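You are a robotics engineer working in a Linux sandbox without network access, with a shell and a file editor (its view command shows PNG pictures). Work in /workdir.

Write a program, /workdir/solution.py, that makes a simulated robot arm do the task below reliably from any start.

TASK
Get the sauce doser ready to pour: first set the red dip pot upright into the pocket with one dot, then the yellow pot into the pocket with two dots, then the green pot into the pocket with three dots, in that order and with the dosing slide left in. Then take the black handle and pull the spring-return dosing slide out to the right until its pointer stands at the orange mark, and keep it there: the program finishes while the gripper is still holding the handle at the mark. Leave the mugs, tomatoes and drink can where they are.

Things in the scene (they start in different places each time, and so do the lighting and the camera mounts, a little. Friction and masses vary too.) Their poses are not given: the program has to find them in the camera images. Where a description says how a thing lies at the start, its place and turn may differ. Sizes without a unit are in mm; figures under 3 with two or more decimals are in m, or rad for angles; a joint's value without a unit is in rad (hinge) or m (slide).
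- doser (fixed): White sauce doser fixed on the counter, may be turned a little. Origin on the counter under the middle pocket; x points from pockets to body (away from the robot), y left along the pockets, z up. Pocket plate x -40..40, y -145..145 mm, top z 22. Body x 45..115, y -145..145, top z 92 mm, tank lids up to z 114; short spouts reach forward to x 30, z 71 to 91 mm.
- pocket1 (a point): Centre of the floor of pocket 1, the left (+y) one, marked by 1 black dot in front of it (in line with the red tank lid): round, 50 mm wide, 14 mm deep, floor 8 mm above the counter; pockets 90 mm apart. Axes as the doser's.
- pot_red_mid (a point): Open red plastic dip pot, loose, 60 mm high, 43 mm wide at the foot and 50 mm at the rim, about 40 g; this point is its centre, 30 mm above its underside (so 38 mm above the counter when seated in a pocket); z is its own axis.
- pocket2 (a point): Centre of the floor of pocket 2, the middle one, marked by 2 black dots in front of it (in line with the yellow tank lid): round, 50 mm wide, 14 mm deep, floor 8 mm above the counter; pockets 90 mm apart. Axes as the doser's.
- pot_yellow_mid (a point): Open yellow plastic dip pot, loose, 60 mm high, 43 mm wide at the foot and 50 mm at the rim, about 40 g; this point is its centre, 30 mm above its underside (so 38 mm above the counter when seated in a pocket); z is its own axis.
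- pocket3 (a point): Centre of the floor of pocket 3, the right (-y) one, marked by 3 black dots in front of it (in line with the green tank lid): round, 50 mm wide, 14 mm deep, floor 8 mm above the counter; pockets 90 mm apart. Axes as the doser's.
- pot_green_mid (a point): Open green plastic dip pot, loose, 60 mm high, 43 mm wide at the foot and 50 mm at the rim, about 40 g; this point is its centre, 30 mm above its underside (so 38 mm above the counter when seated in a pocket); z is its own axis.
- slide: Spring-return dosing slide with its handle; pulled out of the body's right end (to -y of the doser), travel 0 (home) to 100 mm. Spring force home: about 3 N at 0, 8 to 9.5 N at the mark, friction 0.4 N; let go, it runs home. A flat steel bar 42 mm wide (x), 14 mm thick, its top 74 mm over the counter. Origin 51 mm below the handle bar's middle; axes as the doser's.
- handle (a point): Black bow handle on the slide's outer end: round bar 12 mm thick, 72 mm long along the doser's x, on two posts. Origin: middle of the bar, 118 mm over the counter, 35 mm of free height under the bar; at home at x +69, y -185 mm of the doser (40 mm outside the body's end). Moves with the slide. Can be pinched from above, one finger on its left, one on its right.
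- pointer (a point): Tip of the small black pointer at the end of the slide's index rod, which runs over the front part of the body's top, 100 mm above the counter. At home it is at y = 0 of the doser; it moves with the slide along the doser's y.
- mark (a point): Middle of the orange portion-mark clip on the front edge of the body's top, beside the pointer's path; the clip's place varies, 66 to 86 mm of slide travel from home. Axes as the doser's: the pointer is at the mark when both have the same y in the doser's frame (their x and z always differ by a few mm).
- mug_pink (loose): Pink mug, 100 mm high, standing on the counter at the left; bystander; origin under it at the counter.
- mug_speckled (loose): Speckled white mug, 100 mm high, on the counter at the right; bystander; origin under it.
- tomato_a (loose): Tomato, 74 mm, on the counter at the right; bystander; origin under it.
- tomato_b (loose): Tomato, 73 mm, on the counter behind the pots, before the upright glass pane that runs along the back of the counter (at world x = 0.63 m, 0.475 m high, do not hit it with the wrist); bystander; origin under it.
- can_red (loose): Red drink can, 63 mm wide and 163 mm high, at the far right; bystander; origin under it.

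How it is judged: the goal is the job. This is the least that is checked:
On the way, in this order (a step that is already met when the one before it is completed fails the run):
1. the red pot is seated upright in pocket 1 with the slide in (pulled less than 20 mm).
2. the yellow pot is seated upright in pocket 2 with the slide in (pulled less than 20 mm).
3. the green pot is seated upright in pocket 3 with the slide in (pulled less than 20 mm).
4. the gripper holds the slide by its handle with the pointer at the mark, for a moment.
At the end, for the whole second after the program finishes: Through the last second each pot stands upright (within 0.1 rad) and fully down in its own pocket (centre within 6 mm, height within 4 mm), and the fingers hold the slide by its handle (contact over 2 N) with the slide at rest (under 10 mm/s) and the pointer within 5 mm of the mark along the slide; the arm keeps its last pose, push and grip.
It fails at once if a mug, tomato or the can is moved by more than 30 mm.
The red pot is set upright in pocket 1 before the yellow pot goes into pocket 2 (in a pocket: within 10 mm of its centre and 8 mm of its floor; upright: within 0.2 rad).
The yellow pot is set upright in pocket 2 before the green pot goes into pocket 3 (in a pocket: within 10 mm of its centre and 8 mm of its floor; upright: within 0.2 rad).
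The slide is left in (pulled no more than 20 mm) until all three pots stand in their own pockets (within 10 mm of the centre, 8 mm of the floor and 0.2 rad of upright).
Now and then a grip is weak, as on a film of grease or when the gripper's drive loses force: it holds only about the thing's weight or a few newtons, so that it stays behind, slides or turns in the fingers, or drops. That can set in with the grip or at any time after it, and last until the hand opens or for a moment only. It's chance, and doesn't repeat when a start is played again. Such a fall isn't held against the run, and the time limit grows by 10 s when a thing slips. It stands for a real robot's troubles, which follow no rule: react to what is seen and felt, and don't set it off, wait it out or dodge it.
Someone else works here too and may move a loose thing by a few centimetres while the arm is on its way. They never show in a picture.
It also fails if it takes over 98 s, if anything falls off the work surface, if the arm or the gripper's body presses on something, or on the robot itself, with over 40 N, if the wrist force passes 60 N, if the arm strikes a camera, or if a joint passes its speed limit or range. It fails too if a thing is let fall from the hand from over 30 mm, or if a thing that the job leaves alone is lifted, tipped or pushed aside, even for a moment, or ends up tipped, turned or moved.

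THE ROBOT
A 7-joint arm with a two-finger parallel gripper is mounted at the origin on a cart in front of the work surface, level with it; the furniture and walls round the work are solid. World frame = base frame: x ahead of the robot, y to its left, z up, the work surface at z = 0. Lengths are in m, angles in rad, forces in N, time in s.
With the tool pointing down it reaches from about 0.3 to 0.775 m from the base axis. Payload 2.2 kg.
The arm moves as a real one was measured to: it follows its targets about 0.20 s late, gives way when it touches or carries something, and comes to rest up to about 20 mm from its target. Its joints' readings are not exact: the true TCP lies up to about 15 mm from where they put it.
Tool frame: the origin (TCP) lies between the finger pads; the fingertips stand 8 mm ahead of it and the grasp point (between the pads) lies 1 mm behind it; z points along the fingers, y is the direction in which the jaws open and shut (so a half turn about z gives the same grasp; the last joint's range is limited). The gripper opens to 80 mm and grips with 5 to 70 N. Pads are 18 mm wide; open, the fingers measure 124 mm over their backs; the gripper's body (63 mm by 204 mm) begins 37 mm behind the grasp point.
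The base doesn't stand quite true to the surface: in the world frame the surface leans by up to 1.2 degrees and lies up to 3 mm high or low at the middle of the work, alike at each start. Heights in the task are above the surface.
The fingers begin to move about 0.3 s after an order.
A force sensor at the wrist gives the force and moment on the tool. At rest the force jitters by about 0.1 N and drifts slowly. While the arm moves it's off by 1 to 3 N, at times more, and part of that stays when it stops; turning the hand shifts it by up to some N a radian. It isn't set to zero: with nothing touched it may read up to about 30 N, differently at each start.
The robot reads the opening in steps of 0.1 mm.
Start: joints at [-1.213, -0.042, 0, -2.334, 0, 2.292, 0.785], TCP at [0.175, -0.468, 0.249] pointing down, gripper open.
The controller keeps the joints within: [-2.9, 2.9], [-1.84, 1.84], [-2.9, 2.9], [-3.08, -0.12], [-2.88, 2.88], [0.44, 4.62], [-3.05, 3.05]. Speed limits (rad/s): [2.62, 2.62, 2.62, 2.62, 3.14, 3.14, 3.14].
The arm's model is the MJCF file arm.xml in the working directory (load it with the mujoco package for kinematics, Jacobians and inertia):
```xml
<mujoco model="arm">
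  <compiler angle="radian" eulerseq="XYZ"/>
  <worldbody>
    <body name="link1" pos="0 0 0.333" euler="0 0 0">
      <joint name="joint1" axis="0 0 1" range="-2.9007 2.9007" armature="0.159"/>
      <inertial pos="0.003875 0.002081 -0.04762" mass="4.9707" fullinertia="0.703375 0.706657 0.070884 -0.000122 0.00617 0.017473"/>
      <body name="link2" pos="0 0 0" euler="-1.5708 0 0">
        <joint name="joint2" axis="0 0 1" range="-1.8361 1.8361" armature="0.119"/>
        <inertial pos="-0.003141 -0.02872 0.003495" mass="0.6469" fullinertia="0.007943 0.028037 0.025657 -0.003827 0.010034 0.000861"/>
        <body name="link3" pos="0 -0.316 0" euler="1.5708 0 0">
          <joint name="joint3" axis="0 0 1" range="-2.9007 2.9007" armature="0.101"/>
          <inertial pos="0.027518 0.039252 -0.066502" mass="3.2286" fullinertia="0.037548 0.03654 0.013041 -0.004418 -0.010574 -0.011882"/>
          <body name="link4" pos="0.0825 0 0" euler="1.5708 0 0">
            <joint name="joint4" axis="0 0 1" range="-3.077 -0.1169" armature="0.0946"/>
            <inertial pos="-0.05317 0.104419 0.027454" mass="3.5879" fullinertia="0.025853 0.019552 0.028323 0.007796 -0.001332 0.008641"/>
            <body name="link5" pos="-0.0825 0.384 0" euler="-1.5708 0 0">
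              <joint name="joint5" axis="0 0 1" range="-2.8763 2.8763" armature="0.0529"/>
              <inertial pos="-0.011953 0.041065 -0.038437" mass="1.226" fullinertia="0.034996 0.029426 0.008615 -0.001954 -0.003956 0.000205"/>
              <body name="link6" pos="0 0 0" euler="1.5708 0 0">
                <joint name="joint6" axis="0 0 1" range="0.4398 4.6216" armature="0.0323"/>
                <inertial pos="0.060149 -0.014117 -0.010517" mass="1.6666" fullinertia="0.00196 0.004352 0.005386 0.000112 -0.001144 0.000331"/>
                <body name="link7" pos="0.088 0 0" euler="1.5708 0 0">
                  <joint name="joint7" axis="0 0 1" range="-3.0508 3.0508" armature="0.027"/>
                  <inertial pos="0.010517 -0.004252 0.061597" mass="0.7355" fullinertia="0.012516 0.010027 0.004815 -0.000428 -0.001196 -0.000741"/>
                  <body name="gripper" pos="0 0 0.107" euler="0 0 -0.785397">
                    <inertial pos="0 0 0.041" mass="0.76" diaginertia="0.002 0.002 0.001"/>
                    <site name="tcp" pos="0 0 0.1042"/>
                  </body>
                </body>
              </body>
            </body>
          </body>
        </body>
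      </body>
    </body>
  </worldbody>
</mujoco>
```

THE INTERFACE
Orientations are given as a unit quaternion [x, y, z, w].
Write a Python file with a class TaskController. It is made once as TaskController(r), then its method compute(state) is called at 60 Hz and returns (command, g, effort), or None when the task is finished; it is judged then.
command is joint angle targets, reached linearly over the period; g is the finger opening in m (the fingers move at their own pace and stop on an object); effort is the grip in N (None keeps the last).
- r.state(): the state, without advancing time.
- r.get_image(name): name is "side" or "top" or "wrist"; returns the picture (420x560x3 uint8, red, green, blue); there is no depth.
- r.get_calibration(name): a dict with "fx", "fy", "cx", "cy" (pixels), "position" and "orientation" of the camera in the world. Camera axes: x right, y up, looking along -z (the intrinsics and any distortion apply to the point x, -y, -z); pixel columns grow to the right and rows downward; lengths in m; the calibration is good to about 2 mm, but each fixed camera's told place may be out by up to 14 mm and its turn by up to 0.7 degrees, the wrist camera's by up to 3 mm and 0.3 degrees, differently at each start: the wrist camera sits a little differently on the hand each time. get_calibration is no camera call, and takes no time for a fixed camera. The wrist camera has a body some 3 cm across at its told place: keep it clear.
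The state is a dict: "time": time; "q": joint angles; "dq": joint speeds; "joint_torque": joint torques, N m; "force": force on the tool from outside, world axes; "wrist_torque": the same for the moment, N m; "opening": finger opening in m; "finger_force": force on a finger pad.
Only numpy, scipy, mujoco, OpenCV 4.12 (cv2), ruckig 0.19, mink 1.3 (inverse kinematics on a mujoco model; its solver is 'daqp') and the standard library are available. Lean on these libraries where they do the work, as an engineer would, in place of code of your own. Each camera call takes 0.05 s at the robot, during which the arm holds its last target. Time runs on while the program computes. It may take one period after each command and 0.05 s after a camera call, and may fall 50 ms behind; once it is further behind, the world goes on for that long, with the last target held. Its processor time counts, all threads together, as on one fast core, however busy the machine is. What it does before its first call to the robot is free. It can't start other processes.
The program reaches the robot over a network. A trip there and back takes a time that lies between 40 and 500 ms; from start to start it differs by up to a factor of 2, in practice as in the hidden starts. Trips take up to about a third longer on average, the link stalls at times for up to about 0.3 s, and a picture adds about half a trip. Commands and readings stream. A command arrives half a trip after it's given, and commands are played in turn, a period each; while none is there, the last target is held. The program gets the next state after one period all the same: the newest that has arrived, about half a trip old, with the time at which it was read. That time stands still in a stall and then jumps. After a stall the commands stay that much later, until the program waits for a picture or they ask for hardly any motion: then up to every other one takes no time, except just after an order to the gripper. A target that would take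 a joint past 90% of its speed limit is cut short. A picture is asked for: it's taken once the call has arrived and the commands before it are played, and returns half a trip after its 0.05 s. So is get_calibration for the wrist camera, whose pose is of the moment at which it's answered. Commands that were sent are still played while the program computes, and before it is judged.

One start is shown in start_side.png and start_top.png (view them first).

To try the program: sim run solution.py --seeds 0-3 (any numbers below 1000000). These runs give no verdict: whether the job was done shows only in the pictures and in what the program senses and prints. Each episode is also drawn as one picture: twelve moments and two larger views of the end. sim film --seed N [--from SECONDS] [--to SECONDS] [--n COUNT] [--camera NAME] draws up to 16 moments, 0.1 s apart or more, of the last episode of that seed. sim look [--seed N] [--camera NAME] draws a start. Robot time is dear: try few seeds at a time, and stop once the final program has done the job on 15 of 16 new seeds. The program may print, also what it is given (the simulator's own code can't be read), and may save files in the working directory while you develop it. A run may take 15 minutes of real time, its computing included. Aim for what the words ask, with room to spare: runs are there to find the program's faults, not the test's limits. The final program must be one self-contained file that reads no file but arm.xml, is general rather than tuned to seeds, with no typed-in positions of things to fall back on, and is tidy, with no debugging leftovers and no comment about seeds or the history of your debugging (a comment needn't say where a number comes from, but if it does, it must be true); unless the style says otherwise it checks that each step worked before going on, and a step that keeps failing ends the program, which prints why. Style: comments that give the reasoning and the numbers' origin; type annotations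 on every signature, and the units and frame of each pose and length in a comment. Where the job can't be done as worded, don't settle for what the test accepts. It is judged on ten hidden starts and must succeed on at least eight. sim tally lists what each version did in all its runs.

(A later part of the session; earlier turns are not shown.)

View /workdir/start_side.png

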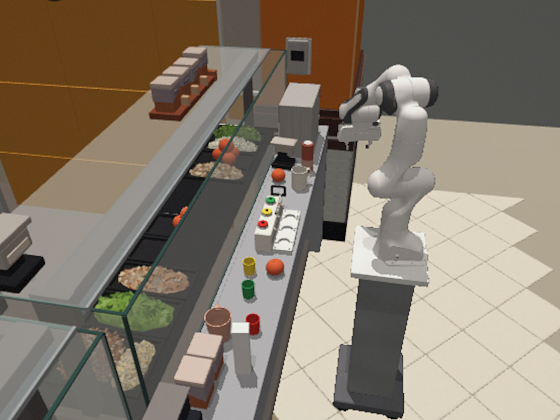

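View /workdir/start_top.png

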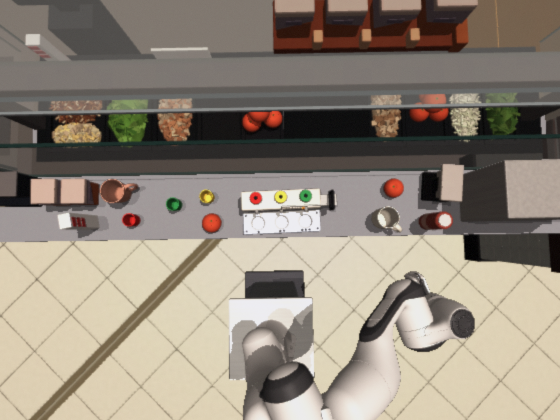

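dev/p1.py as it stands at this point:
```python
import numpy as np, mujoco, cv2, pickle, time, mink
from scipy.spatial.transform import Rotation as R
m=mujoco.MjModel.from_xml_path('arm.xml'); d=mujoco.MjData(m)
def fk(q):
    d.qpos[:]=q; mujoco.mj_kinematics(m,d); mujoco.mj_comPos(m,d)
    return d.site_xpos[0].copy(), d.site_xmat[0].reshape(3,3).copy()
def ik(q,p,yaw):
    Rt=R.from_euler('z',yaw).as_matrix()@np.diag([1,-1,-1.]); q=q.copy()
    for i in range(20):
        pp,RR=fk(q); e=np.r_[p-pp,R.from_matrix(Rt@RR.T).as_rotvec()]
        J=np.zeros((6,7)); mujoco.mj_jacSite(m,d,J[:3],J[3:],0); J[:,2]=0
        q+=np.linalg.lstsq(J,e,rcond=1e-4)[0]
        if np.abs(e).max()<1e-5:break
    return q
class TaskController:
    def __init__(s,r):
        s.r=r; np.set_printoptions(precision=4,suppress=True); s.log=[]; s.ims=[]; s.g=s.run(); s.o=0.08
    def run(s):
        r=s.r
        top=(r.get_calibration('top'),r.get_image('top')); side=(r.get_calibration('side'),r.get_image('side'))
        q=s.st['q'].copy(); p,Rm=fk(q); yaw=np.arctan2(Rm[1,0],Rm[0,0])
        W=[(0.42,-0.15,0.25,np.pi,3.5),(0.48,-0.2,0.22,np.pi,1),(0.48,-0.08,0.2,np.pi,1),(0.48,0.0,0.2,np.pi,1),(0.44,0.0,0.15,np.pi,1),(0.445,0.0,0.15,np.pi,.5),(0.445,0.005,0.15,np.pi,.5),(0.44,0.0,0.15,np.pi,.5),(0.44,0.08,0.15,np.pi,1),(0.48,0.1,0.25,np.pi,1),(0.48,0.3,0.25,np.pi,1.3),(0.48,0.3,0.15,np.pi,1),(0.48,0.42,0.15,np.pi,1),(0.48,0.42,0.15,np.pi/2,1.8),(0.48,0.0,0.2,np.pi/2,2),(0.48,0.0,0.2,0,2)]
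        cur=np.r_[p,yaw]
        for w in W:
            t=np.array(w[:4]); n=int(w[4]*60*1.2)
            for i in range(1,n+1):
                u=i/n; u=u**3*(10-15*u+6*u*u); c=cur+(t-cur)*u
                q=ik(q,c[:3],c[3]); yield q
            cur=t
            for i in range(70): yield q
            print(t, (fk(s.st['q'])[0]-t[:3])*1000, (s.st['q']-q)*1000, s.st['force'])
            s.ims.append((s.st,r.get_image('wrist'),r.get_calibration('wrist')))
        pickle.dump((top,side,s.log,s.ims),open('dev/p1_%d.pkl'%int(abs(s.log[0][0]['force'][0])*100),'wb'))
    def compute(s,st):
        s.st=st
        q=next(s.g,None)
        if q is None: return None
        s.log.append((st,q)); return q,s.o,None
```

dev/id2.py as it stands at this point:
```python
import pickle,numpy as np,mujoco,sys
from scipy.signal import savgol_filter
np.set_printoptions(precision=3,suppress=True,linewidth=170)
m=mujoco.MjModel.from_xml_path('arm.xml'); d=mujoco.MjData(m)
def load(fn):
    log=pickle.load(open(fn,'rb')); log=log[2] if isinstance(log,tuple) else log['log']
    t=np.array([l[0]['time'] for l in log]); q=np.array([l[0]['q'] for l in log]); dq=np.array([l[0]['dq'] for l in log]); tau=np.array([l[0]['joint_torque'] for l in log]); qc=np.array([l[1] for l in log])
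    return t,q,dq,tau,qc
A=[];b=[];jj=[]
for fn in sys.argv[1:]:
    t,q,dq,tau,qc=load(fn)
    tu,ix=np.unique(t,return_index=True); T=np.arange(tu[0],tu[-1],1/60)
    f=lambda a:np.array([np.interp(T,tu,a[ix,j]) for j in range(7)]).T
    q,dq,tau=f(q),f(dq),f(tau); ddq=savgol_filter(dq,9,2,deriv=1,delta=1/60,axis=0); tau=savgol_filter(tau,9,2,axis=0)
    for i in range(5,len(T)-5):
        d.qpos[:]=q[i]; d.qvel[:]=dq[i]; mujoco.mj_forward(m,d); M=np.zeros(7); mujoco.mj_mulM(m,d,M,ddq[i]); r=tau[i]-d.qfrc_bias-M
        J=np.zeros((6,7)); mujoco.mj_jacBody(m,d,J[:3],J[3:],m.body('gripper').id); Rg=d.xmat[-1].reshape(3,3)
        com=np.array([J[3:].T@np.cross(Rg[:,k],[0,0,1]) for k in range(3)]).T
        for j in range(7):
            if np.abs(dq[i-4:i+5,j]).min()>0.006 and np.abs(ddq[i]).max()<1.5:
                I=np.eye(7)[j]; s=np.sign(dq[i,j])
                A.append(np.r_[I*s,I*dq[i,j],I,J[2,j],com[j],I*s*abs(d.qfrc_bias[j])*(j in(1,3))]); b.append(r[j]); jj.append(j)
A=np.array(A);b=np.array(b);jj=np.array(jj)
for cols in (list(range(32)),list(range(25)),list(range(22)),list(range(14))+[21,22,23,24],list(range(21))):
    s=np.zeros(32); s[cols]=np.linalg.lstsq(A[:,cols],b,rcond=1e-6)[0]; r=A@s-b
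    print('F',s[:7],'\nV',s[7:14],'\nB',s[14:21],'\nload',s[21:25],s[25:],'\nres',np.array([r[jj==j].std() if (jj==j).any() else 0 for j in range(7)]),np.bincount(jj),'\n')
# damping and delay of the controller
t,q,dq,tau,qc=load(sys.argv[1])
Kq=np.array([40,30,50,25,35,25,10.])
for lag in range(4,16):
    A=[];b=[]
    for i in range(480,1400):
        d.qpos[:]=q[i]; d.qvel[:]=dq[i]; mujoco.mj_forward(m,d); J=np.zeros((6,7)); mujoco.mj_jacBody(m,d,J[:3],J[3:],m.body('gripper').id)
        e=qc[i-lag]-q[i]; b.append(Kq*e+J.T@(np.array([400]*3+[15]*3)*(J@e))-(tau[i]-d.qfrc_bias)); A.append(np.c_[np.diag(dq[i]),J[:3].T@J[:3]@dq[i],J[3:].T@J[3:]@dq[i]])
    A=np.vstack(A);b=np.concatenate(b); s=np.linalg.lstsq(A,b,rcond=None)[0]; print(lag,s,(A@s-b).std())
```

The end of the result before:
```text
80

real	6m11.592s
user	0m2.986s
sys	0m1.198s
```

```bash
cd /workdir; cat > dev/p2.py <<'E'
exec(open('dev/p1.py').read().split('class TaskController')[0]) if False else None
E
python - <<'E'
s=open('/workdir/dev/p1.py').read()
a=s.index('        W=[');b=s.index('    def compute')
s=s[:a]+'''        rng=np.random.default_rng(0)
        for P,Y in (((0.36,-0.2,0.3),2.6),((0.48,-0.3,0.27),2.6),((0.45,0.05,0.24),3.0),((0.47,0.42,0.26),3.0)):
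            q1=ik(q,np.array(P),Y); n=170
            for i in range(1,n+1):
                u=i/n; u=u**3*(10-15*u+6*u*u); yield q+(q1-q)*u
            q=q1; A=np.array([.07,.08,.09,.09,.09,.1,.1])*rng.choice([-1,1],7); k=rng.choice([2,3],7); n=480
            for i in range(n):
                yield q+A*np.sin(2*np.pi*k*i/n)*min(1,i/40,(n-i)/40)
        pickle.dump((top,side,s.log,s.ims),open('dev/p2.pkl','wb'))
'''+s[b:]
open('/workdir/dev/p2.py','w').write(s)
E
sim run dev/p2.py --seeds 2; sed -i 's/np.abs(ddq\[i\]).max()<1.5/np.abs(ddq[i]).max()<1.5 and abs(dq[i,j])<0.3/; s/range(4,16)/range(7,14)/' dev/id2.py; python dev/id2.py dev/p2.pkl dev/p1_218.pkl
```

```text
seed 2: ran (45.37 s)
  peaks (forces smoothed over 0.04 s; joint_speed as a share of its limit): {'wrist_N': 0.88, 'joint_speed': 0.65}
seed 2 drawn, picture: /workdir/pics/film_5_2.png
1 run
F [0.811 0.6   0.754 0.65  0.813 0.616 0.365] 
V [0.443 0.242 0.412 0.25  0.222 0.091 0.009] 
B [ 0.271 -0.3    0.261  0.113  0.022  0.137  0.001] 
load [ 3.325 -0.073 -0.038  0.673] [0.    0.016 0.    0.009 0.    0.    0.   ] 
res [0.136 0.1   0.135 0.067 0.037 0.039 0.027] [2164 2363 1578 2558 1224 2029  545] 

F [0.811 1.    0.754 0.838 0.812 0.616 0.365] 
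V [0.443 0.519 0.413 0.253 0.227 0.098 0.009] 
B [ 0.271 -0.392  0.261  0.205  0.027  0.154  0.001] 
load [ 3.111 -0.071 -0.046  0.748] [0. 0. 0. 0. 0. 0. 0.] 
res [0.136 0.151 0.136 0.068 0.037 0.04  0.027] [2164 2363 1578 2558 1224 2029  545] 

F [0.811 1.008 0.755 0.854 0.821 0.605 0.365] 
V [0.443 0.371 0.399 0.26  0.162 0.125 0.009] 
B [ 0.271 -0.36   0.259  0.184  0.048  0.198  0.001] 
load [3.286 0.    0.    0.   ] [0. 0. 0. 0. 0. 0. 0.] 
res [0.136 0.167 0.14  0.079 0.035 0.049 0.027] [2164 2363 1578 2558 1224 2029  545] 

F [0.805 1.015 0.832 0.86  0.813 0.624 0.365] 
V [ 1.284  0.462 -0.286  0.027  0.223  0.056  0.009] 
B [0. 0. 0. 0. 0. 0. 0.] 
load [ 3.666 -0.123 -0.069  0.618] [0. 0. 0. 0. 0. 0. 0.] 
res [0.165 0.159 0.136 0.076 0.036 0.048 0.027] [2164 2363 1578 2558 1224 2029  545] 

F [0.811 0.996 0.755 0.861 0.822 0.602 0.365] 
V [0.443 0.121 0.401 0.331 0.152 0.131 0.009] 
B [ 0.271 -2.011  0.26   1.599  0.048  0.482  0.001] 
load [0. 0. 0. 0.] [0. 0. 0. 0. 0. 0. 0.] 
res [0.136 0.274 0.141 0.14  0.036 0.061 0.027] [2164 2363 1578 2558 1224 2029  545] 

7 [  21.023   17.53    28.624   16.019   13.872   11.792 1652.267  200.117    4.223] 11.581983891751483
8 [  19.99    17.348   28.45    15.825   14.137   11.968 1646.405  197.627    3.914] 11.521231904387209
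9 [  18.963   17.154   28.235   15.622   14.365   12.118 1640.545  194.906    3.591] 11.46639189456393
10 [  17.94    16.948   27.979   15.41    14.556   12.242 1634.781  191.953    3.255] 11.417438026800834
11 [  16.922   16.729   27.68    15.19    14.71    12.339 1629.027  188.765    2.906] 11.374318230372683
12 [  15.908   16.499   27.339   14.962   14.825   12.409 1623.413  185.342    2.546] 11.336928279287529
13 [  14.9     16.258   26.954   14.727   14.902   12.452 1617.859  181.683    2.174] 11.305156816838528
```

```bash
cd /workdir; python -c "
import cv2,numpy as np,glob
F=sorted(glob.glob('dev/tops/*.png'))
ims=[cv2.resize(cv2.imread(f)[165:250,75:345],None,fx=1.5,fy=1.5,interpolation=cv2.INTER_CUBIC) for f in F[:60]]
cv2.imwrite('/tmp/a.png',np.vstack([np.hstack(ims[i:i+4]) for i in range(0,60,4)]))
for f in F[:12]:
    a=cv2.imread(f); h=cv2.cvtColor(a,cv2.COLOR_BGR2HSV_FULL).astype(float)
    m=((h[...,1]>70)&(h[...,2]>50)).astype(np.uint8); m[:172]=0; m[232:]=0; m[:,:95]=0; m[:,420:]=0
    n,l,st,c=cv2.connectedComponentsWithStats(m)
    print(f)
    for i in range(1,n):
        if st[i,4]>60:
            p=h[l==i]; H=(p[:,0]*360/256+60)%360-60
            print('  ',c[i].round(),st[i,4],np.percentile(H,[5,50,95]).round(),np.percentile(p[:,1],[10,50,90]),np.percentile(p[:,2],[10,50,90]))
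" | head -80
```

View /tmp/a.png

```text
dev/tops/100.png
   [106. 190.] 520 [13. 15. 18.] [ 79.  95. 109.] [ 68.  85. 186.]
   [234. 192.] 291 [ 7.  8. 10.] [123. 177. 183.] [124. 186. 218.]
   [393. 192.] 287 [ 7.  8. 10.] [126.  180.  185.4] [115.2 183.  217. ]
   [278. 191.] 115 [1. 1. 3.] [ 91.4 170.  176. ] [163.4 222.  228. ]
   [303. 194.] 114 [52. 59. 59.] [ 99.2 136.  141. ] [179.6 229.  233. ]
   [327. 196.] 100 [129. 132. 134.] [ 90.8 125.  130.1] [144.8 183.  192.1]
   [144. 204.] 191 [0. 1. 4.] [ 96. 133. 172.] [ 72. 111. 180.]
   [225. 219.] 159 [42. 51. 59.] [103.8 136.  151. ] [117.8 184.  232. ]
   [201. 227.] 105 [122. 129. 132.] [ 75.4 103.  124.6] [ 87. 130. 194.]
dev/tops/101.png
   [121. 194.] 602 [11. 14. 17.] [ 95. 112. 117.] [ 70.1 101.  208. ]
   [185. 192.] 282 [ 4. 10. 11.] [157.3 200.  203. ] [130.1 191.  221.9]
   [212. 193.] 164 [42. 49. 58.] [100.2 161.5 187.7] [114.3 174.5 239. ]
   [158. 195.] 177 [-3.  0.  1.] [133.6 208.  218. ] [ 76. 123. 219.]
   [389. 202.] 295 [ 5. 10. 10.] [142.8 201.  204. ] [100. 186. 222.]
   [280. 200.] 117 [-0.  1.  3.] [114.6 195.  201. ] [155.6 220.  229. ]
   [304. 200.] 118 [48. 58. 59.] [ 97.5 149.  153.3] [169.7 235.  239. ]
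   [329. 200.] 102 [128. 132. 134.] [ 97.1 148.  152. ] [110.4 165.  171. ]
   [202. 224.] 147 [132. 134. 135.] [102.8 154.  166. ] [ 62.4 116.  165. ]
dev/tops/102.png
   [400. 184.] 310 [ 4.  8. 10.] [128. 187. 191.] [108.  165.  193.1]
   [261. 186.] 113 [0. 1. 1.] [114.4 171.  178. ] [128.8 195.  208.8]
   [286. 186.] 124 [42. 51. 53.] [ 99.5 149.  158. ] [158.  235.  244.7]
   [311. 186.] 100 [131. 134. 134.] [104.8 136.5 142. ] [112.8 155.  166. ]
   [113. 193.] 719 [11. 14. 17.] [ 91.  101.  130.4] [ 56.8  75.  155. ]
   [200. 193.] 171 [44. 46. 53.] [117. 160. 167.] [ 96. 127. 232.]
   [162. 198.] 168 [129. 132. 136.] [ 98.7 121.  139. ] [ 56.   68.5 133.6]
   [143. 215.] 193 [-3.  1.  3.] [114.4 160.  177. ] [ 68.  83. 145.]
   [180. 220.] 289 [ 6.  8. 10.] [126.8 182.  188. ] [101.6 165.  196. ]
dev/tops/103.png
   [117. 196.] 563 [13. 15. 18.] [ 91. 108. 115.] [ 54.  76. 212.]
   [324. 191.] 107 [131. 135. 135.] [111.6 154.  161. ] [128.2 185.  196. ]
   [188. 195.] 295 [ 4. 10. 11.] [144.2 200.  203. ] [116. 191. 226.]
   [234. 193.] 144 [134. 135. 139.] [104.3 154.  167.7] [ 69.3 146.5 199.7]
   [299. 192.] 117 [53. 58. 59.] [101.2 152.  159. ] [178.6 228.  234. ]
   [401. 195.] 285 [ 4. 10. 11.] [143. 200. 203.] [122.4 190.  224.6]
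   [274. 194.] 118 [0. 1. 3.] [116.7 186.  194. ] [157.4 222.  230. ]
   [174. 213.] 174 [44. 51. 59.] [116.1 167.  192. ] [ 72.3 136.  231. ]
   [145. 227.] 139 [-3.  1.  3.] [122.8 203.  221.2] [ 54.  104.  218.6]
dev/tops/104.png
   [398. 180.] 301 [ 7. 10. 11.] [158. 199. 202.] [112. 171. 203.]
   [117. 194.] 641 [13. 15. 17.] [ 93. 109. 113.] [ 78. 103. 183.]
   [ 96. 190.] 64 [13. 17. 18.] [139.9 175.5 184. ] [60.3 63.  66. ]
   [188. 189.] 297 [ 6. 10. 11.] [147.6 200.  201. ] [124.2 174.  201.4]
   [268. 186.] 118 [0. 1. 1.] [126.9 191.  198. ] [156.5 207.  216. ]
   [293. 187.] 127 [45. 53. 55.] [106.  157.  165.4] [173.8 241.  246. ]
   [318. 189.] 109 [132. 135. 135.] [105.8 144.  148. ] [120.  160.  166.2]
   [153. 200.] 197 [45. 46. 52.] [125.4 179.  188. ] [107.  138.  236.4]
   [130. 219.] 191 [132. 134. 139.] [110. 164. 170.] [ 56.  71. 133.]
   [236. 220.] 163 [-3.  1.  1.] [109. 198. 206.] [107.2 166.  213. ]
dev/tops/105.png
   [403. 185.] 299 [ 6. 10. 11.] [154.6 200.  204. ] [116.2 187.  224. ]
   [181. 195.] 295 [ 4. 10. 11.] [144.6 200.  204. ] [108. 183. 223.]
   [295. 193.] 116 [52. 59. 59.] [102.5 148.  153. ] [165.5 229.5 234. ]
   [320. 192.] 109 [131. 134. 135.] [ 90.2 136.  143. ] [149.6 203.  218. ]
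   [270. 194.] 116 [1. 3. 3.] [111.5 165.  172. ] [161.5 226.  231. ]
   [235. 198.] 159 [-3.  1.  3.] [109.  166.  198.4] [ 90.8 182.  231. ]
   [120. 204.] 592 [13. 15. 18.] [ 92.1 111.  117. ] [ 55.   74.  208.8]
   [204. 207.] 164 [48. 53. 59.] [109.3 152.  186. ] [ 75. 160. 234.]
   [163. 222.] 129 [132. 134. 138.] [ 91.8 146.  161.4] [ 61.4 138.  206.2]
dev/tops/106.png
   [106. 191.] 515 [13. 14. 17.] [ 97. 112. 117.] [ 73.  90. 144.]
   [157. 193.] 311 [ 6. 10. 10.] [144. 201. 204.] [104. 170. 207.]
   [384. 199.] 299 [ 6. 10. 11.] [139. 203. 206.] [ 82. 106. 124.]
   [269. 200.] 124 [0. 1. 3.] [121.3 203.  210. ] [123.2 177.5 190.7]
   [294. 200.] 120 [46. 48. 49.] [130.6 176.5 180. ] [139.9 211.  225. ]
   [319. 201.] 104 [128. 132. 135.] [ 93.6 162.  167. ] [76.6 85.  88.7]
   [224. 221.] 161 [46. 46. 48.] [122. 183. 189.] [101. 128. 170.]
   [164. 223.] 191 [-4.  0.  1.] [118. 211. 218.] [ 71. 100. 142.]
   [128. 226.] 159 [131. 134. 138.] [105.6 168.  176. ] [ 51.8  68.  107. ]
dev/tops/107.png
   [117. 193.] 515 [11. 14. 17.] [ 91.4 114.  120. ] [ 55.   69.  168.6]
   [190. 195.] 288 [ 4. 10. 11.] [151.4 203.  206. ] [ 96.  164.5 196. ]
   [370. 196.] 292 [ 4. 10. 11.] [143.4 203.  206. ] [102. 165. 196.]
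   [150. 196.] 184 [42. 46. 56.] [128.3 183.5 196. ] [ 62.   91.5 162. ]
   [310. 196.] 108 [134. 135. 135.] [105.7 155.  158. ] [114.4 162.5 167.3]
   [260. 199.] 118 [-3.  1.  1.] [109. 198. 205.] [130.5 187.  196. ]
   [285. 198.] 117 [52. 58. 59.] [105. 163. 167.] [141. 198. 204.]
   [160. 228.] 62 [134. 135. 141.] [ 95.2 164.5 169. ] [ 60.4  94.  140.2]
```

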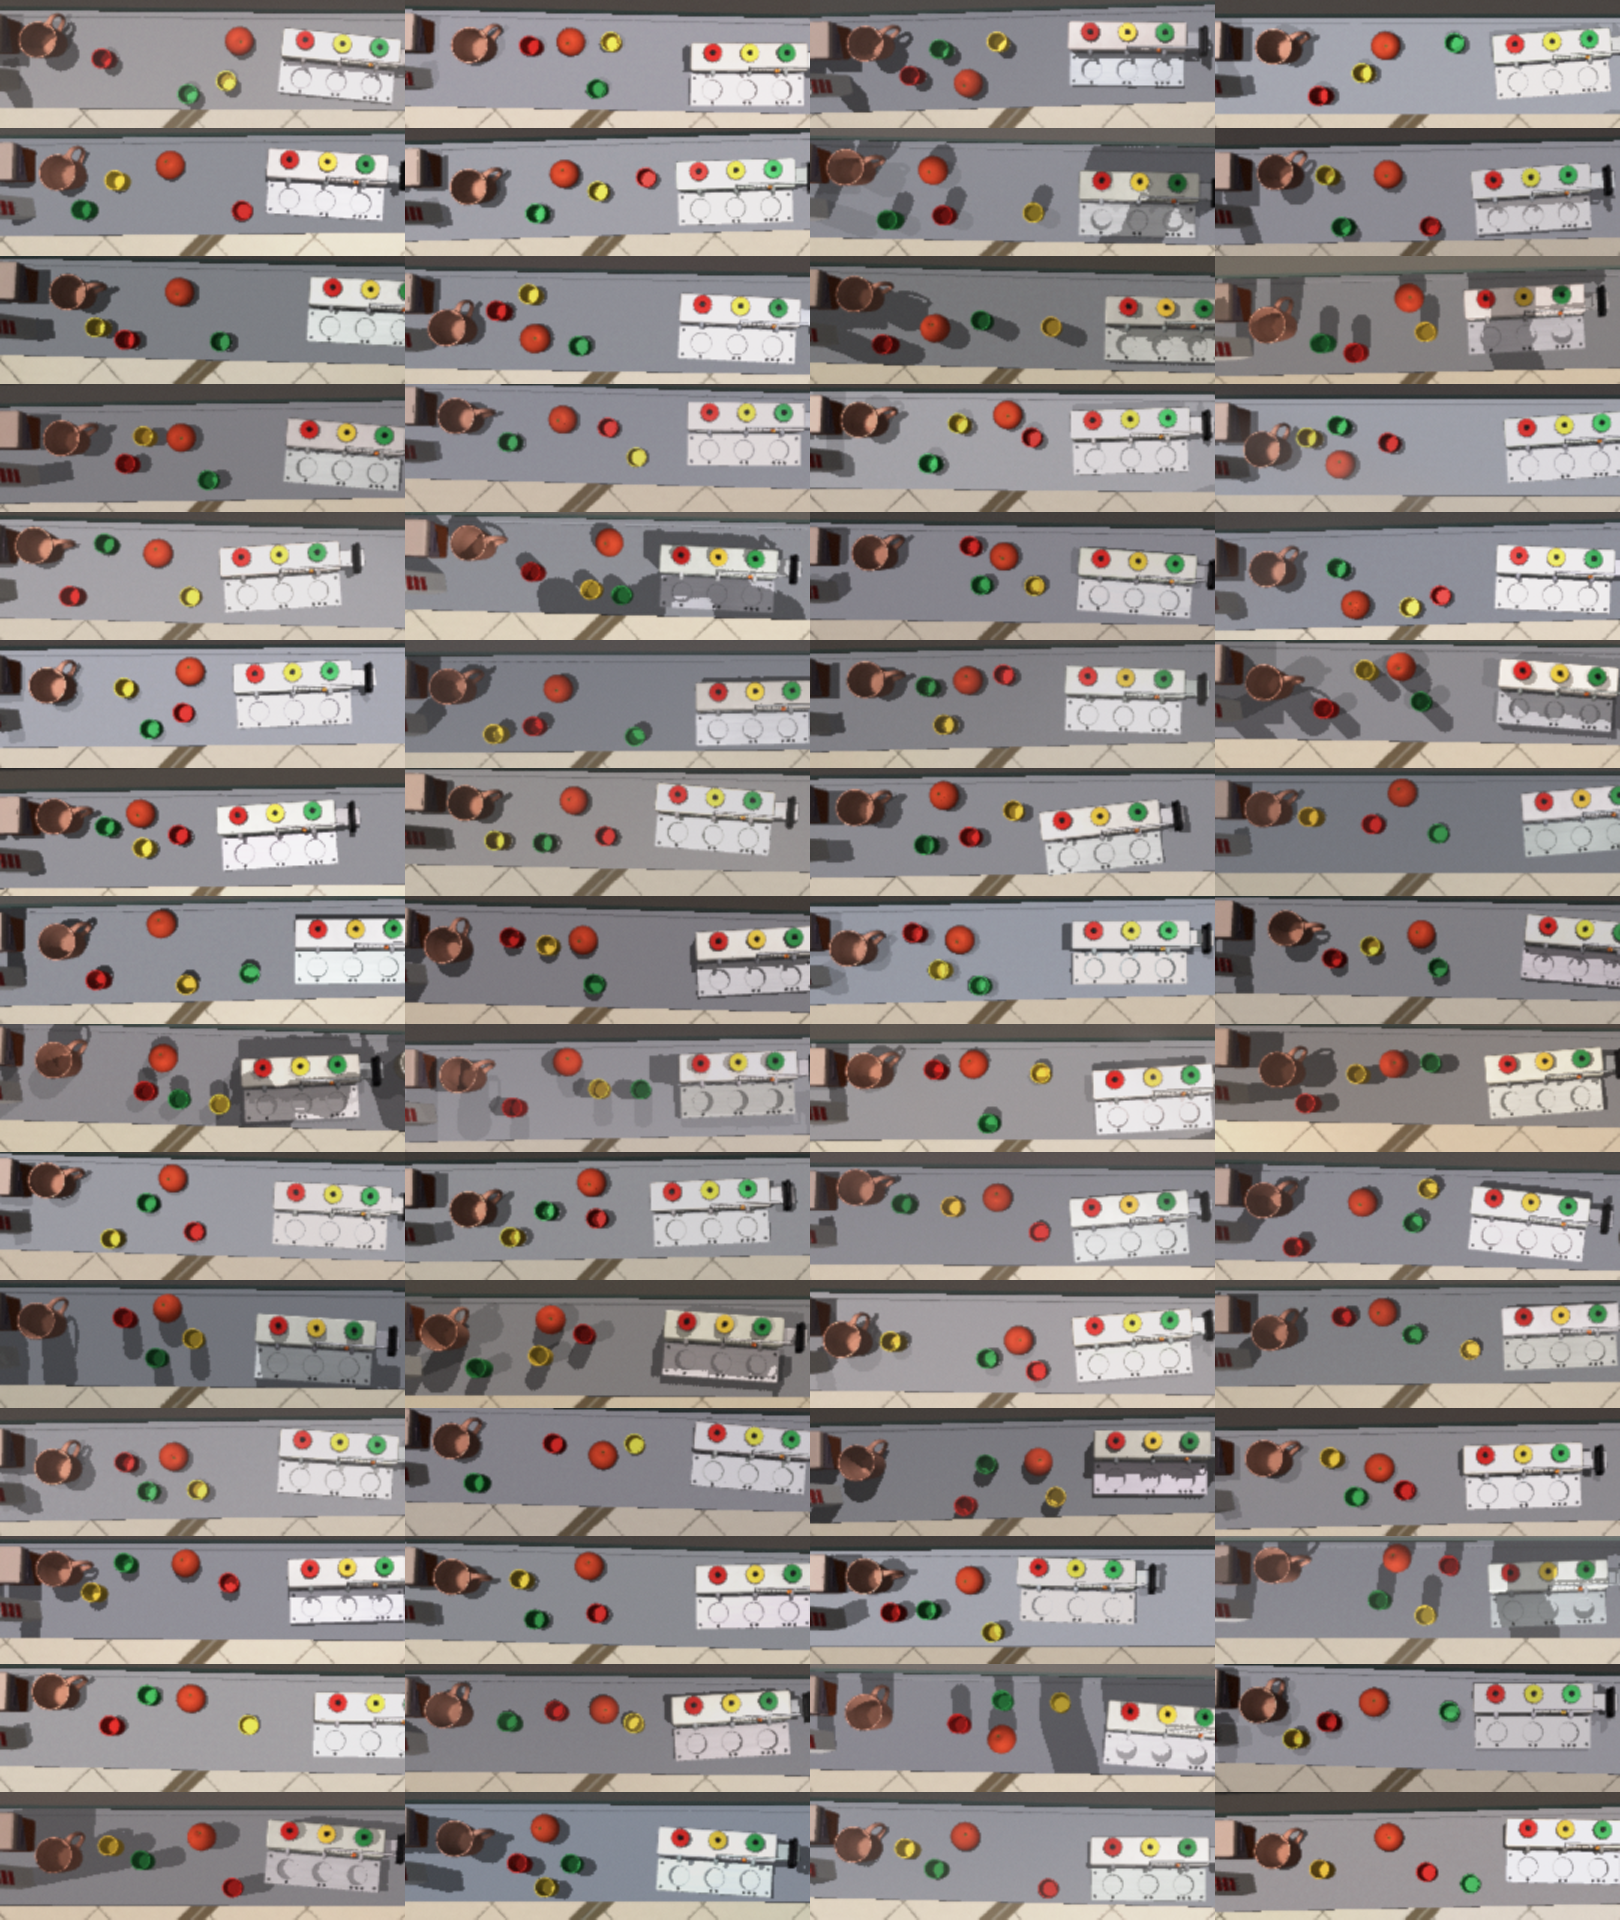

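```bash
cd /workdir; cat > dev/geo.py <<'E'
import pickle,cv2,numpy as np
from scipy.spatial.transform import Rotation as R
from scipy.optimize import least_squares
np.set_printoptions(precision=4,suppress=True,linewidth=170)
class Cam:
    def __init__(s,c): s.f=c['fx']; s.c=np.array([c['cx'],c['cy']]); s.p=np.array(c['position']); s.R=R.from_quat(c['orientation']).as_matrix()@np.diag([1,-1,-1.])
    def proj(s,P): X=(P-s.p)@s.R; return X[...,:2]/X[...,2:]*s.f+s.c
    def back(s,u,z):
        u=np.atleast_2d(u); d=np.c_[(u-s.c)/s.f,np.ones(len(u))]@s.R.T; return s.p+d*((z-s.p[2])/d[:,2:])
def spots(im):
    g=im.max(2); bg=cv2.morphologyEx(g,cv2.MORPH_CLOSE,np.ones((25,25),np.uint8))
    m=(g<0.55*bg).astype(np.uint8); n,l,st,c=cv2.connectedComponentsWithStats(m)
    return np.array([np.r_[c[i],st[i,4]] for i in range(1,n) if 12<st[i,4]<400 and st[i,4]>0.6*st[i,2]*st[i,3] and .5<st[i,2]/st[i,3]<2])
if __name__=='__main__':
  for fn in ('dev/p1_722.pkl','dev/p1_218.pkl'):
    top,side,log,ims=pickle.load(open(fn,'rb'))
    for k in (0,1,2,3):
        st,im,c=ims[k]; cam=Cam(c); s=spots(im); P=cam.back(s[:,:2],0.022); o=np.argsort(P[:,1]); print(k,cam.p); print(np.c_[s,P[:,:2]][o])
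    for k in (3,10,11):
        st,im,c=ims[k]; cam=Cam(c); col=im[:,500 if k==3 else 60].astype(int).sum(1); e=np.argsort(-np.abs(np.diff(col)))[:8]; print(k,e,cam.back(np.c_[np.full(8,500 if k==3 else 60),e+.5],0)[:,0])
E
python dev/geo.py
```

```text
0 [ 0.3333 -0.1716  0.331 ]
[[106.9286 258.1429  14.       0.5026  -0.3612]
 [133.4794 362.3505 194.       0.6531  -0.3579]
 [117.9143 251.6857  35.       0.4948  -0.3475]
 [111.7674 198.186   43.       0.4329  -0.342 ]
 [127.3836 179.411   73.       0.4133  -0.3224]
 [150.8571 257.8776  49.       0.5032  -0.3125]
 [143.3696 196.8913  46.       0.4321  -0.3093]
 [157.5217 197.6522  46.       0.4332  -0.2948]
 [171.7111 198.4444  45.       0.4343  -0.2803]
 [238.7763 364.3289 152.       0.6593  -0.224 ]
 [234.7091 261.6     55.       0.5097  -0.2199]
 [240.7561 202.      41.       0.4395  -0.2092]
 [254.65   202.725   40.       0.4405  -0.1948]
 [316.9    264.88    50.       0.5157  -0.1279]
 [334.9024 206.7317  41.       0.4465  -0.1109]
 [338.2471 366.5176 170.       0.6658  -0.0962]
 [367.5    261.625   32.       0.5126  -0.0713]
 [376.7353 211.5     34.       0.4526  -0.0665]]
1 [ 0.3957 -0.2176  0.3008]
[[119.5957 187.1383  94.       0.4754  -0.361 ]
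 [138.36   203.62    50.       0.4916  -0.3465]
 [163.1429 325.77   287.       0.6332  -0.3427]
 [132.6418 136.1642  67.       0.4296  -0.3412]
 [170.0896 134.9104  67.       0.429   -0.3086]
 [186.9706 136.0588  68.       0.4302  -0.2941]
 [203.8657 137.209   67.       0.4313  -0.2795]
 [284.9839 142.5     62.       0.4369  -0.2089]
 [289.2901 328.9466 262.       0.6402  -0.2048]
 [301.1833 143.5167  60.       0.4379  -0.1946]
 [369.0149 221.2836  67.       0.513   -0.1282]
 [394.661  149.5424  59.       0.4444  -0.1115]
 [427.2727 218.2273  44.       0.5107  -0.0724]
 [409.4923 332.4077 260.       0.6475  -0.0712]
 [443.0517 156.1552  58.       0.4509  -0.0674]]
2 [ 0.4044 -0.1068  0.2786]
[[  8.525  278.375   40.       0.5677  -0.3541]
 [ 33.1889 217.0444  90.       0.5058  -0.3161]
 [ 15.1538 132.5714  91.       0.4339  -0.3127]
 [ 34.4713 134.1379  87.       0.4349  -0.2977]
 [ 53.7059 135.6706  85.       0.4359  -0.2828]
 [115.0432 354.3486 370.       0.6574  -0.2691]
 [110.2197 204.7121 132.       0.4937  -0.2474]
 [145.7342 143.8481  79.       0.4415  -0.2104]
 [164.1282 145.5     78.       0.4426  -0.1957]
 [255.8067 360.5859 326.       0.6647  -0.1238]
 [269.5811 154.8378  74.       0.4491  -0.1106]
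 [295.6776 255.9429 245.       0.5415  -0.0861]
 [314.6078 231.1765  51.       0.5166  -0.0701]
 [324.3934 163.377   61.       0.4556  -0.0653]]
3 [ 0.4045 -0.027   0.2789]
[[ 46.2289 146.3494  83.       0.4446  -0.213 ]
 [ 64.6829 148.0122  82.       0.4457  -0.1983]
 [135.6254 363.7157 299.       0.6706  -0.1717]
 [112.3934 205.3197 122.       0.4945  -0.1676]
 [172.3636 157.3636  77.       0.4522  -0.1117]
 [225.7115 233.7115  52.       0.5201  -0.0708]
 [228.9531 166.0469  64.       0.4589  -0.0656]]
3 [ 74 252 251 318 317 383  75 319] [0.3848 0.5471 0.546  0.6262 0.6249 0.7185 0.3856 0.6275]
10 [303  80  81 171 172 306 206 304] [0.6582 0.3954 0.3963 0.4859 0.487  0.6629 0.5261 0.6598]
11 [ 80 370 185 139 249 250 184  69] [0.3935 0.6562 0.4686 0.4336 0.5238 0.5248 0.4678 0.3866]
0 [ 0.3333 -0.1716  0.331 ]
[[172.98   415.96    50.       0.7502  -0.3202]
 [152.85   217.05    40.       0.4546  -0.3029]
 [166.8438 267.6875  32.       0.516   -0.2965]
 [182.0952 210.7381  42.       0.448   -0.2712]
 [195.6    209.      45.       0.4464  -0.2569]
 [209.2558 207.3023  43.       0.4447  -0.2424]
 [264.7143 314.1429  14.       0.5818  -0.1885]
 [276.05   198.825   40.       0.4366  -0.1724]
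 [290.     197.2439  41.       0.4352  -0.1579]
 [303.8674 358.105  181.       0.6508  -0.1407]
 [370.95   187.075   40.       0.4257  -0.075 ]
 [414.3636 184.4242  33.       0.4237  -0.0308]
 [412.8462 237.1154  26.       0.4832  -0.0244]
 [404.9061 345.9061 181.       0.6338  -0.0142]]
1 [ 0.3957 -0.2176  0.3008]
[[168.0844 220.2219 320.       0.5089  -0.3209]
 [180.0727 160.6364  55.       0.4516  -0.3026]
 [194.5714 223.7347  49.       0.5129  -0.296 ]
 [214.8333 152.9667  60.       0.4452  -0.2711]
 [230.5    151.      60.       0.4436  -0.2571]
 [246.7737 336.3942 274.       0.6495  -0.252 ]
 [247.     149.24    50.       0.4423  -0.2424]
 [326.4821 139.1429  56.       0.4344  -0.1724]
 [342.4138 137.1207  58.       0.4329  -0.1586]
 [368.981  321.654  263.       0.632   -0.1176]
 [438.1053 125.2982  57.       0.4239  -0.0762]
 [489.75   122.125   64.       0.4218  -0.0319]
 [481.8696 188.4783  46.       0.4816  -0.026 ]
 [492.0667 303.4485 165.       0.6105   0.0125]]
2 [ 0.4044 -0.1066  0.2786]
[[  3.9677 343.0887 124.       0.6438  -0.379 ]
 [ 30.6933 161.04    75.       0.4566  -0.3059]
 [ 55.7869 230.8197  61.       0.5188  -0.2992]
 [ 96.8571 291.8214  28.       0.5818  -0.2742]
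 [ 68.7619 153.631   84.       0.4502  -0.2736]
 [ 86.686  151.6744  86.       0.4484  -0.2588]
 [104.6145 150.0482  83.       0.4469  -0.2441]
 [187.3333 283.5714  21.       0.5719  -0.1874]
 [192.     141.4103  78.       0.4391  -0.1729]
 [209.7468 139.6962  79.       0.4375  -0.1585]
 [314.8088 129.6324  68.       0.4286  -0.0745]
 [345.2536 333.5364 343.       0.629   -0.0329]
 [371.8909 127.5818  55.       0.4264  -0.0291]
 [370.4571 200.3714  35.       0.4873  -0.0234]]
3 [ 0.4045 -0.027   0.2789]
[[  8.9231 291.7308  26.       0.5833  -0.2806]
 [  6.1818 152.6364  88.       0.4501  -0.2468]
 [ 84.7963 350.8747 383.       0.6541  -0.2218]
 [ 93.2152 144.0506  79.       0.4422  -0.1746]
 [110.7654 142.2963  81.       0.4407  -0.1602]
 [216.3377 131.8571  77.       0.4314  -0.0746]
 [229.65   337.0188 160.       0.6346  -0.0716]
 [273.475  128.95    40.       0.4285  -0.029 ]
 [280.5636 202.3273  55.       0.49    -0.0224]]
3 [ 74  89 326 327 311 388 389  73] [0.3848 0.3963 0.6367 0.6381 0.6172 0.7263 0.7279 0.3841]
10 [302  80  75  78 303 305 342  81] [0.6566 0.3954 0.3909 0.3936 0.6582 0.6613 0.7221 0.3962]
11 [369  79  69 370 374  70 373  80] [0.6556 0.3931 0.3868 0.6569 0.6621 0.3874 0.6608 0.3937]
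```

```bash
cd /workdir; cat > dev/geo2.py <<'E'
from geo import *
import itertools
def model(g):
    dx,dy,sx,sy,kx,kz,sz=g
    return np.array([[dx,y,.022] for y in (.09,dy/2,-dy/2,-.09+dy,-.09,-.09-dy)]+[[a*sx,b*sy,.022+sz] for a in(-1,1) for b in(-1,1)]+[[kx,y,kz] for y in(.09,0,-.09)])
g0=np.array([-.033,.0135,.028,.133,.083,.114,0])
obs=[]
for fn,yaw,P in (('dev/p1_722.pkl',-.085,(.4705,-.197,.018)),('dev/p1_218.pkl',.1,(.466,-.16,.018))):
    top,side,log,ims=pickle.load(open(fn,'rb'))
    for k in (0,1,2,3,4,9):
        st,im,c=ims[k]; cam=Cam(c); s=spots(im)[:,:2]
        M=model(g0); best=None
        for i in range(6):
          for u in s:
            Rm=R.from_euler('z',yaw); t=cam.back(u,.04)[0]-Rm.apply(M[i])
            if np.abs(t-P).max()>.03: continue
            D=np.linalg.norm(cam.proj(Rm.apply(M)+t)[:,None]-s,axis=2); sc=np.exp(-D.min(1)/4).sum()
            if best is None or sc>best[0]: best=sc,t,D
        if best is None: continue
        _,t,D=best; ok=D.min(1)<np.r_[[6]*10,[14]*3]; print(k,ok.astype(int))
        if ok.sum()>=5: obs.append((cam,np.where(ok)[0],s[D.argmin(1)[ok]],np.r_[t,0,0,yaw],im))
def res(x):
    M=model(x[:7]); return np.concatenate([(c.proj(R.from_rotvec(p[3:]).apply(M[i])+p[:3])-u).ravel() for (c,i,u,_,_),p in zip(obs,x[7:].reshape(-1,6))])
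s=least_squares(res,np.r_[g0,np.concatenate([o[3] for o in obs])],loss='soft_l1',f_scale=.3,x_scale='jac')
print(s.x[:7]*1000,np.median(np.abs(s.fun)),np.abs(s.fun).max()); print(s.x[7:].reshape(-1,6))
out=[]
for k in (1,2,5,6):
    c,i,u,_,im=obs[k]; p=s.x[7:].reshape(-1,6)[k]; im=cv2.resize(im[:,:,::-1],None,fx=2,fy=2,interpolation=cv2.INTER_CUBIC)
    a=np.linspace(0,6.28,40); pts=np.vstack([np.c_[.025*np.cos(a),y+.025*np.sin(a),a*0+.022] for y in(-.09,0,.09)]+[model(s.x[:7]),[[-.04,.145,.022],[-.04,-.145,.022],[.045,.145,.092],[.115,.145,.092],[.045,0,.1],[.069,-.185,.118],[.033,-.185,.118],[.105,-.185,.118]]])
    for v in c.proj(R.from_rotvec(p[3:]).apply(pts)+p[:3]): cv2.circle(im,tuple(np.round(v*2+.5).astype(int)),1,(255,0,255),-1)
    out.append(im)
cv2.imwrite('/tmp/a.png',np.vstack([np.hstack(out[:2]),np.hstack(out[2:])]))
E
python dev/geo2.py
```

View /tmp/a.png

```text
0 [0 1 1 1 1 1 1 0 1 0 1 1 1]
1 [0 1 1 1 1 1 1 0 1 0 0 1 1]
2 [0 1 1 1 1 1 0 0 0 0 1 1 0]
3 [1 1 1 0 0 0 0 1 0 1 1 0 0]
4 [1 1 1 0 0 0 0 0 0 0 0 0 0]
9 [1 0 0 0 0 0 0 1 0 1 1 0 0]
0 [0 1 1 1 1 1 1 0 1 0 1 1 0]
1 [0 1 1 1 1 1 1 0 1 0 0 1 1]
2 [0 1 1 1 1 1 1 0 1 0 0 0 0]
3 [1 1 1 1 0 0 0 0 0 1 1 1 0]
4 [0 1 1 0 0 0 0 0 0 0 0 0 0]
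9 [1 1 1 0 0 0 0 1 0 1 1 0 0]
[-33.0813  14.0275  30.0585 135.0253  87.3847 111.5649  -0.2761] 0.04934438861985768 4.6792751943102076
[[ 0.4706 -0.2049  0.0066 -0.0362  0.0015 -0.0859]
 [ 0.4694 -0.2056  0.0056 -0.0342  0.0035 -0.0836]
 [ 0.4739 -0.2035  0.0081 -0.0305 -0.0037 -0.0808]
 [ 0.477  -0.2029  0.0093 -0.0334 -0.0173 -0.0828]
 [ 0.4672 -0.1625  0.0049 -0.0309  0.0032  0.1024]
 [ 0.4658 -0.1635  0.0038 -0.0323  0.0094  0.104 ]
 [ 0.4706 -0.1621  0.0043 -0.0398  0.002   0.1043]
 [ 0.4735 -0.1604  0.0076 -0.0325 -0.0098  0.1061]
 [ 0.4765 -0.1611  0.0092 -0.0264 -0.0053  0.1042]]
```

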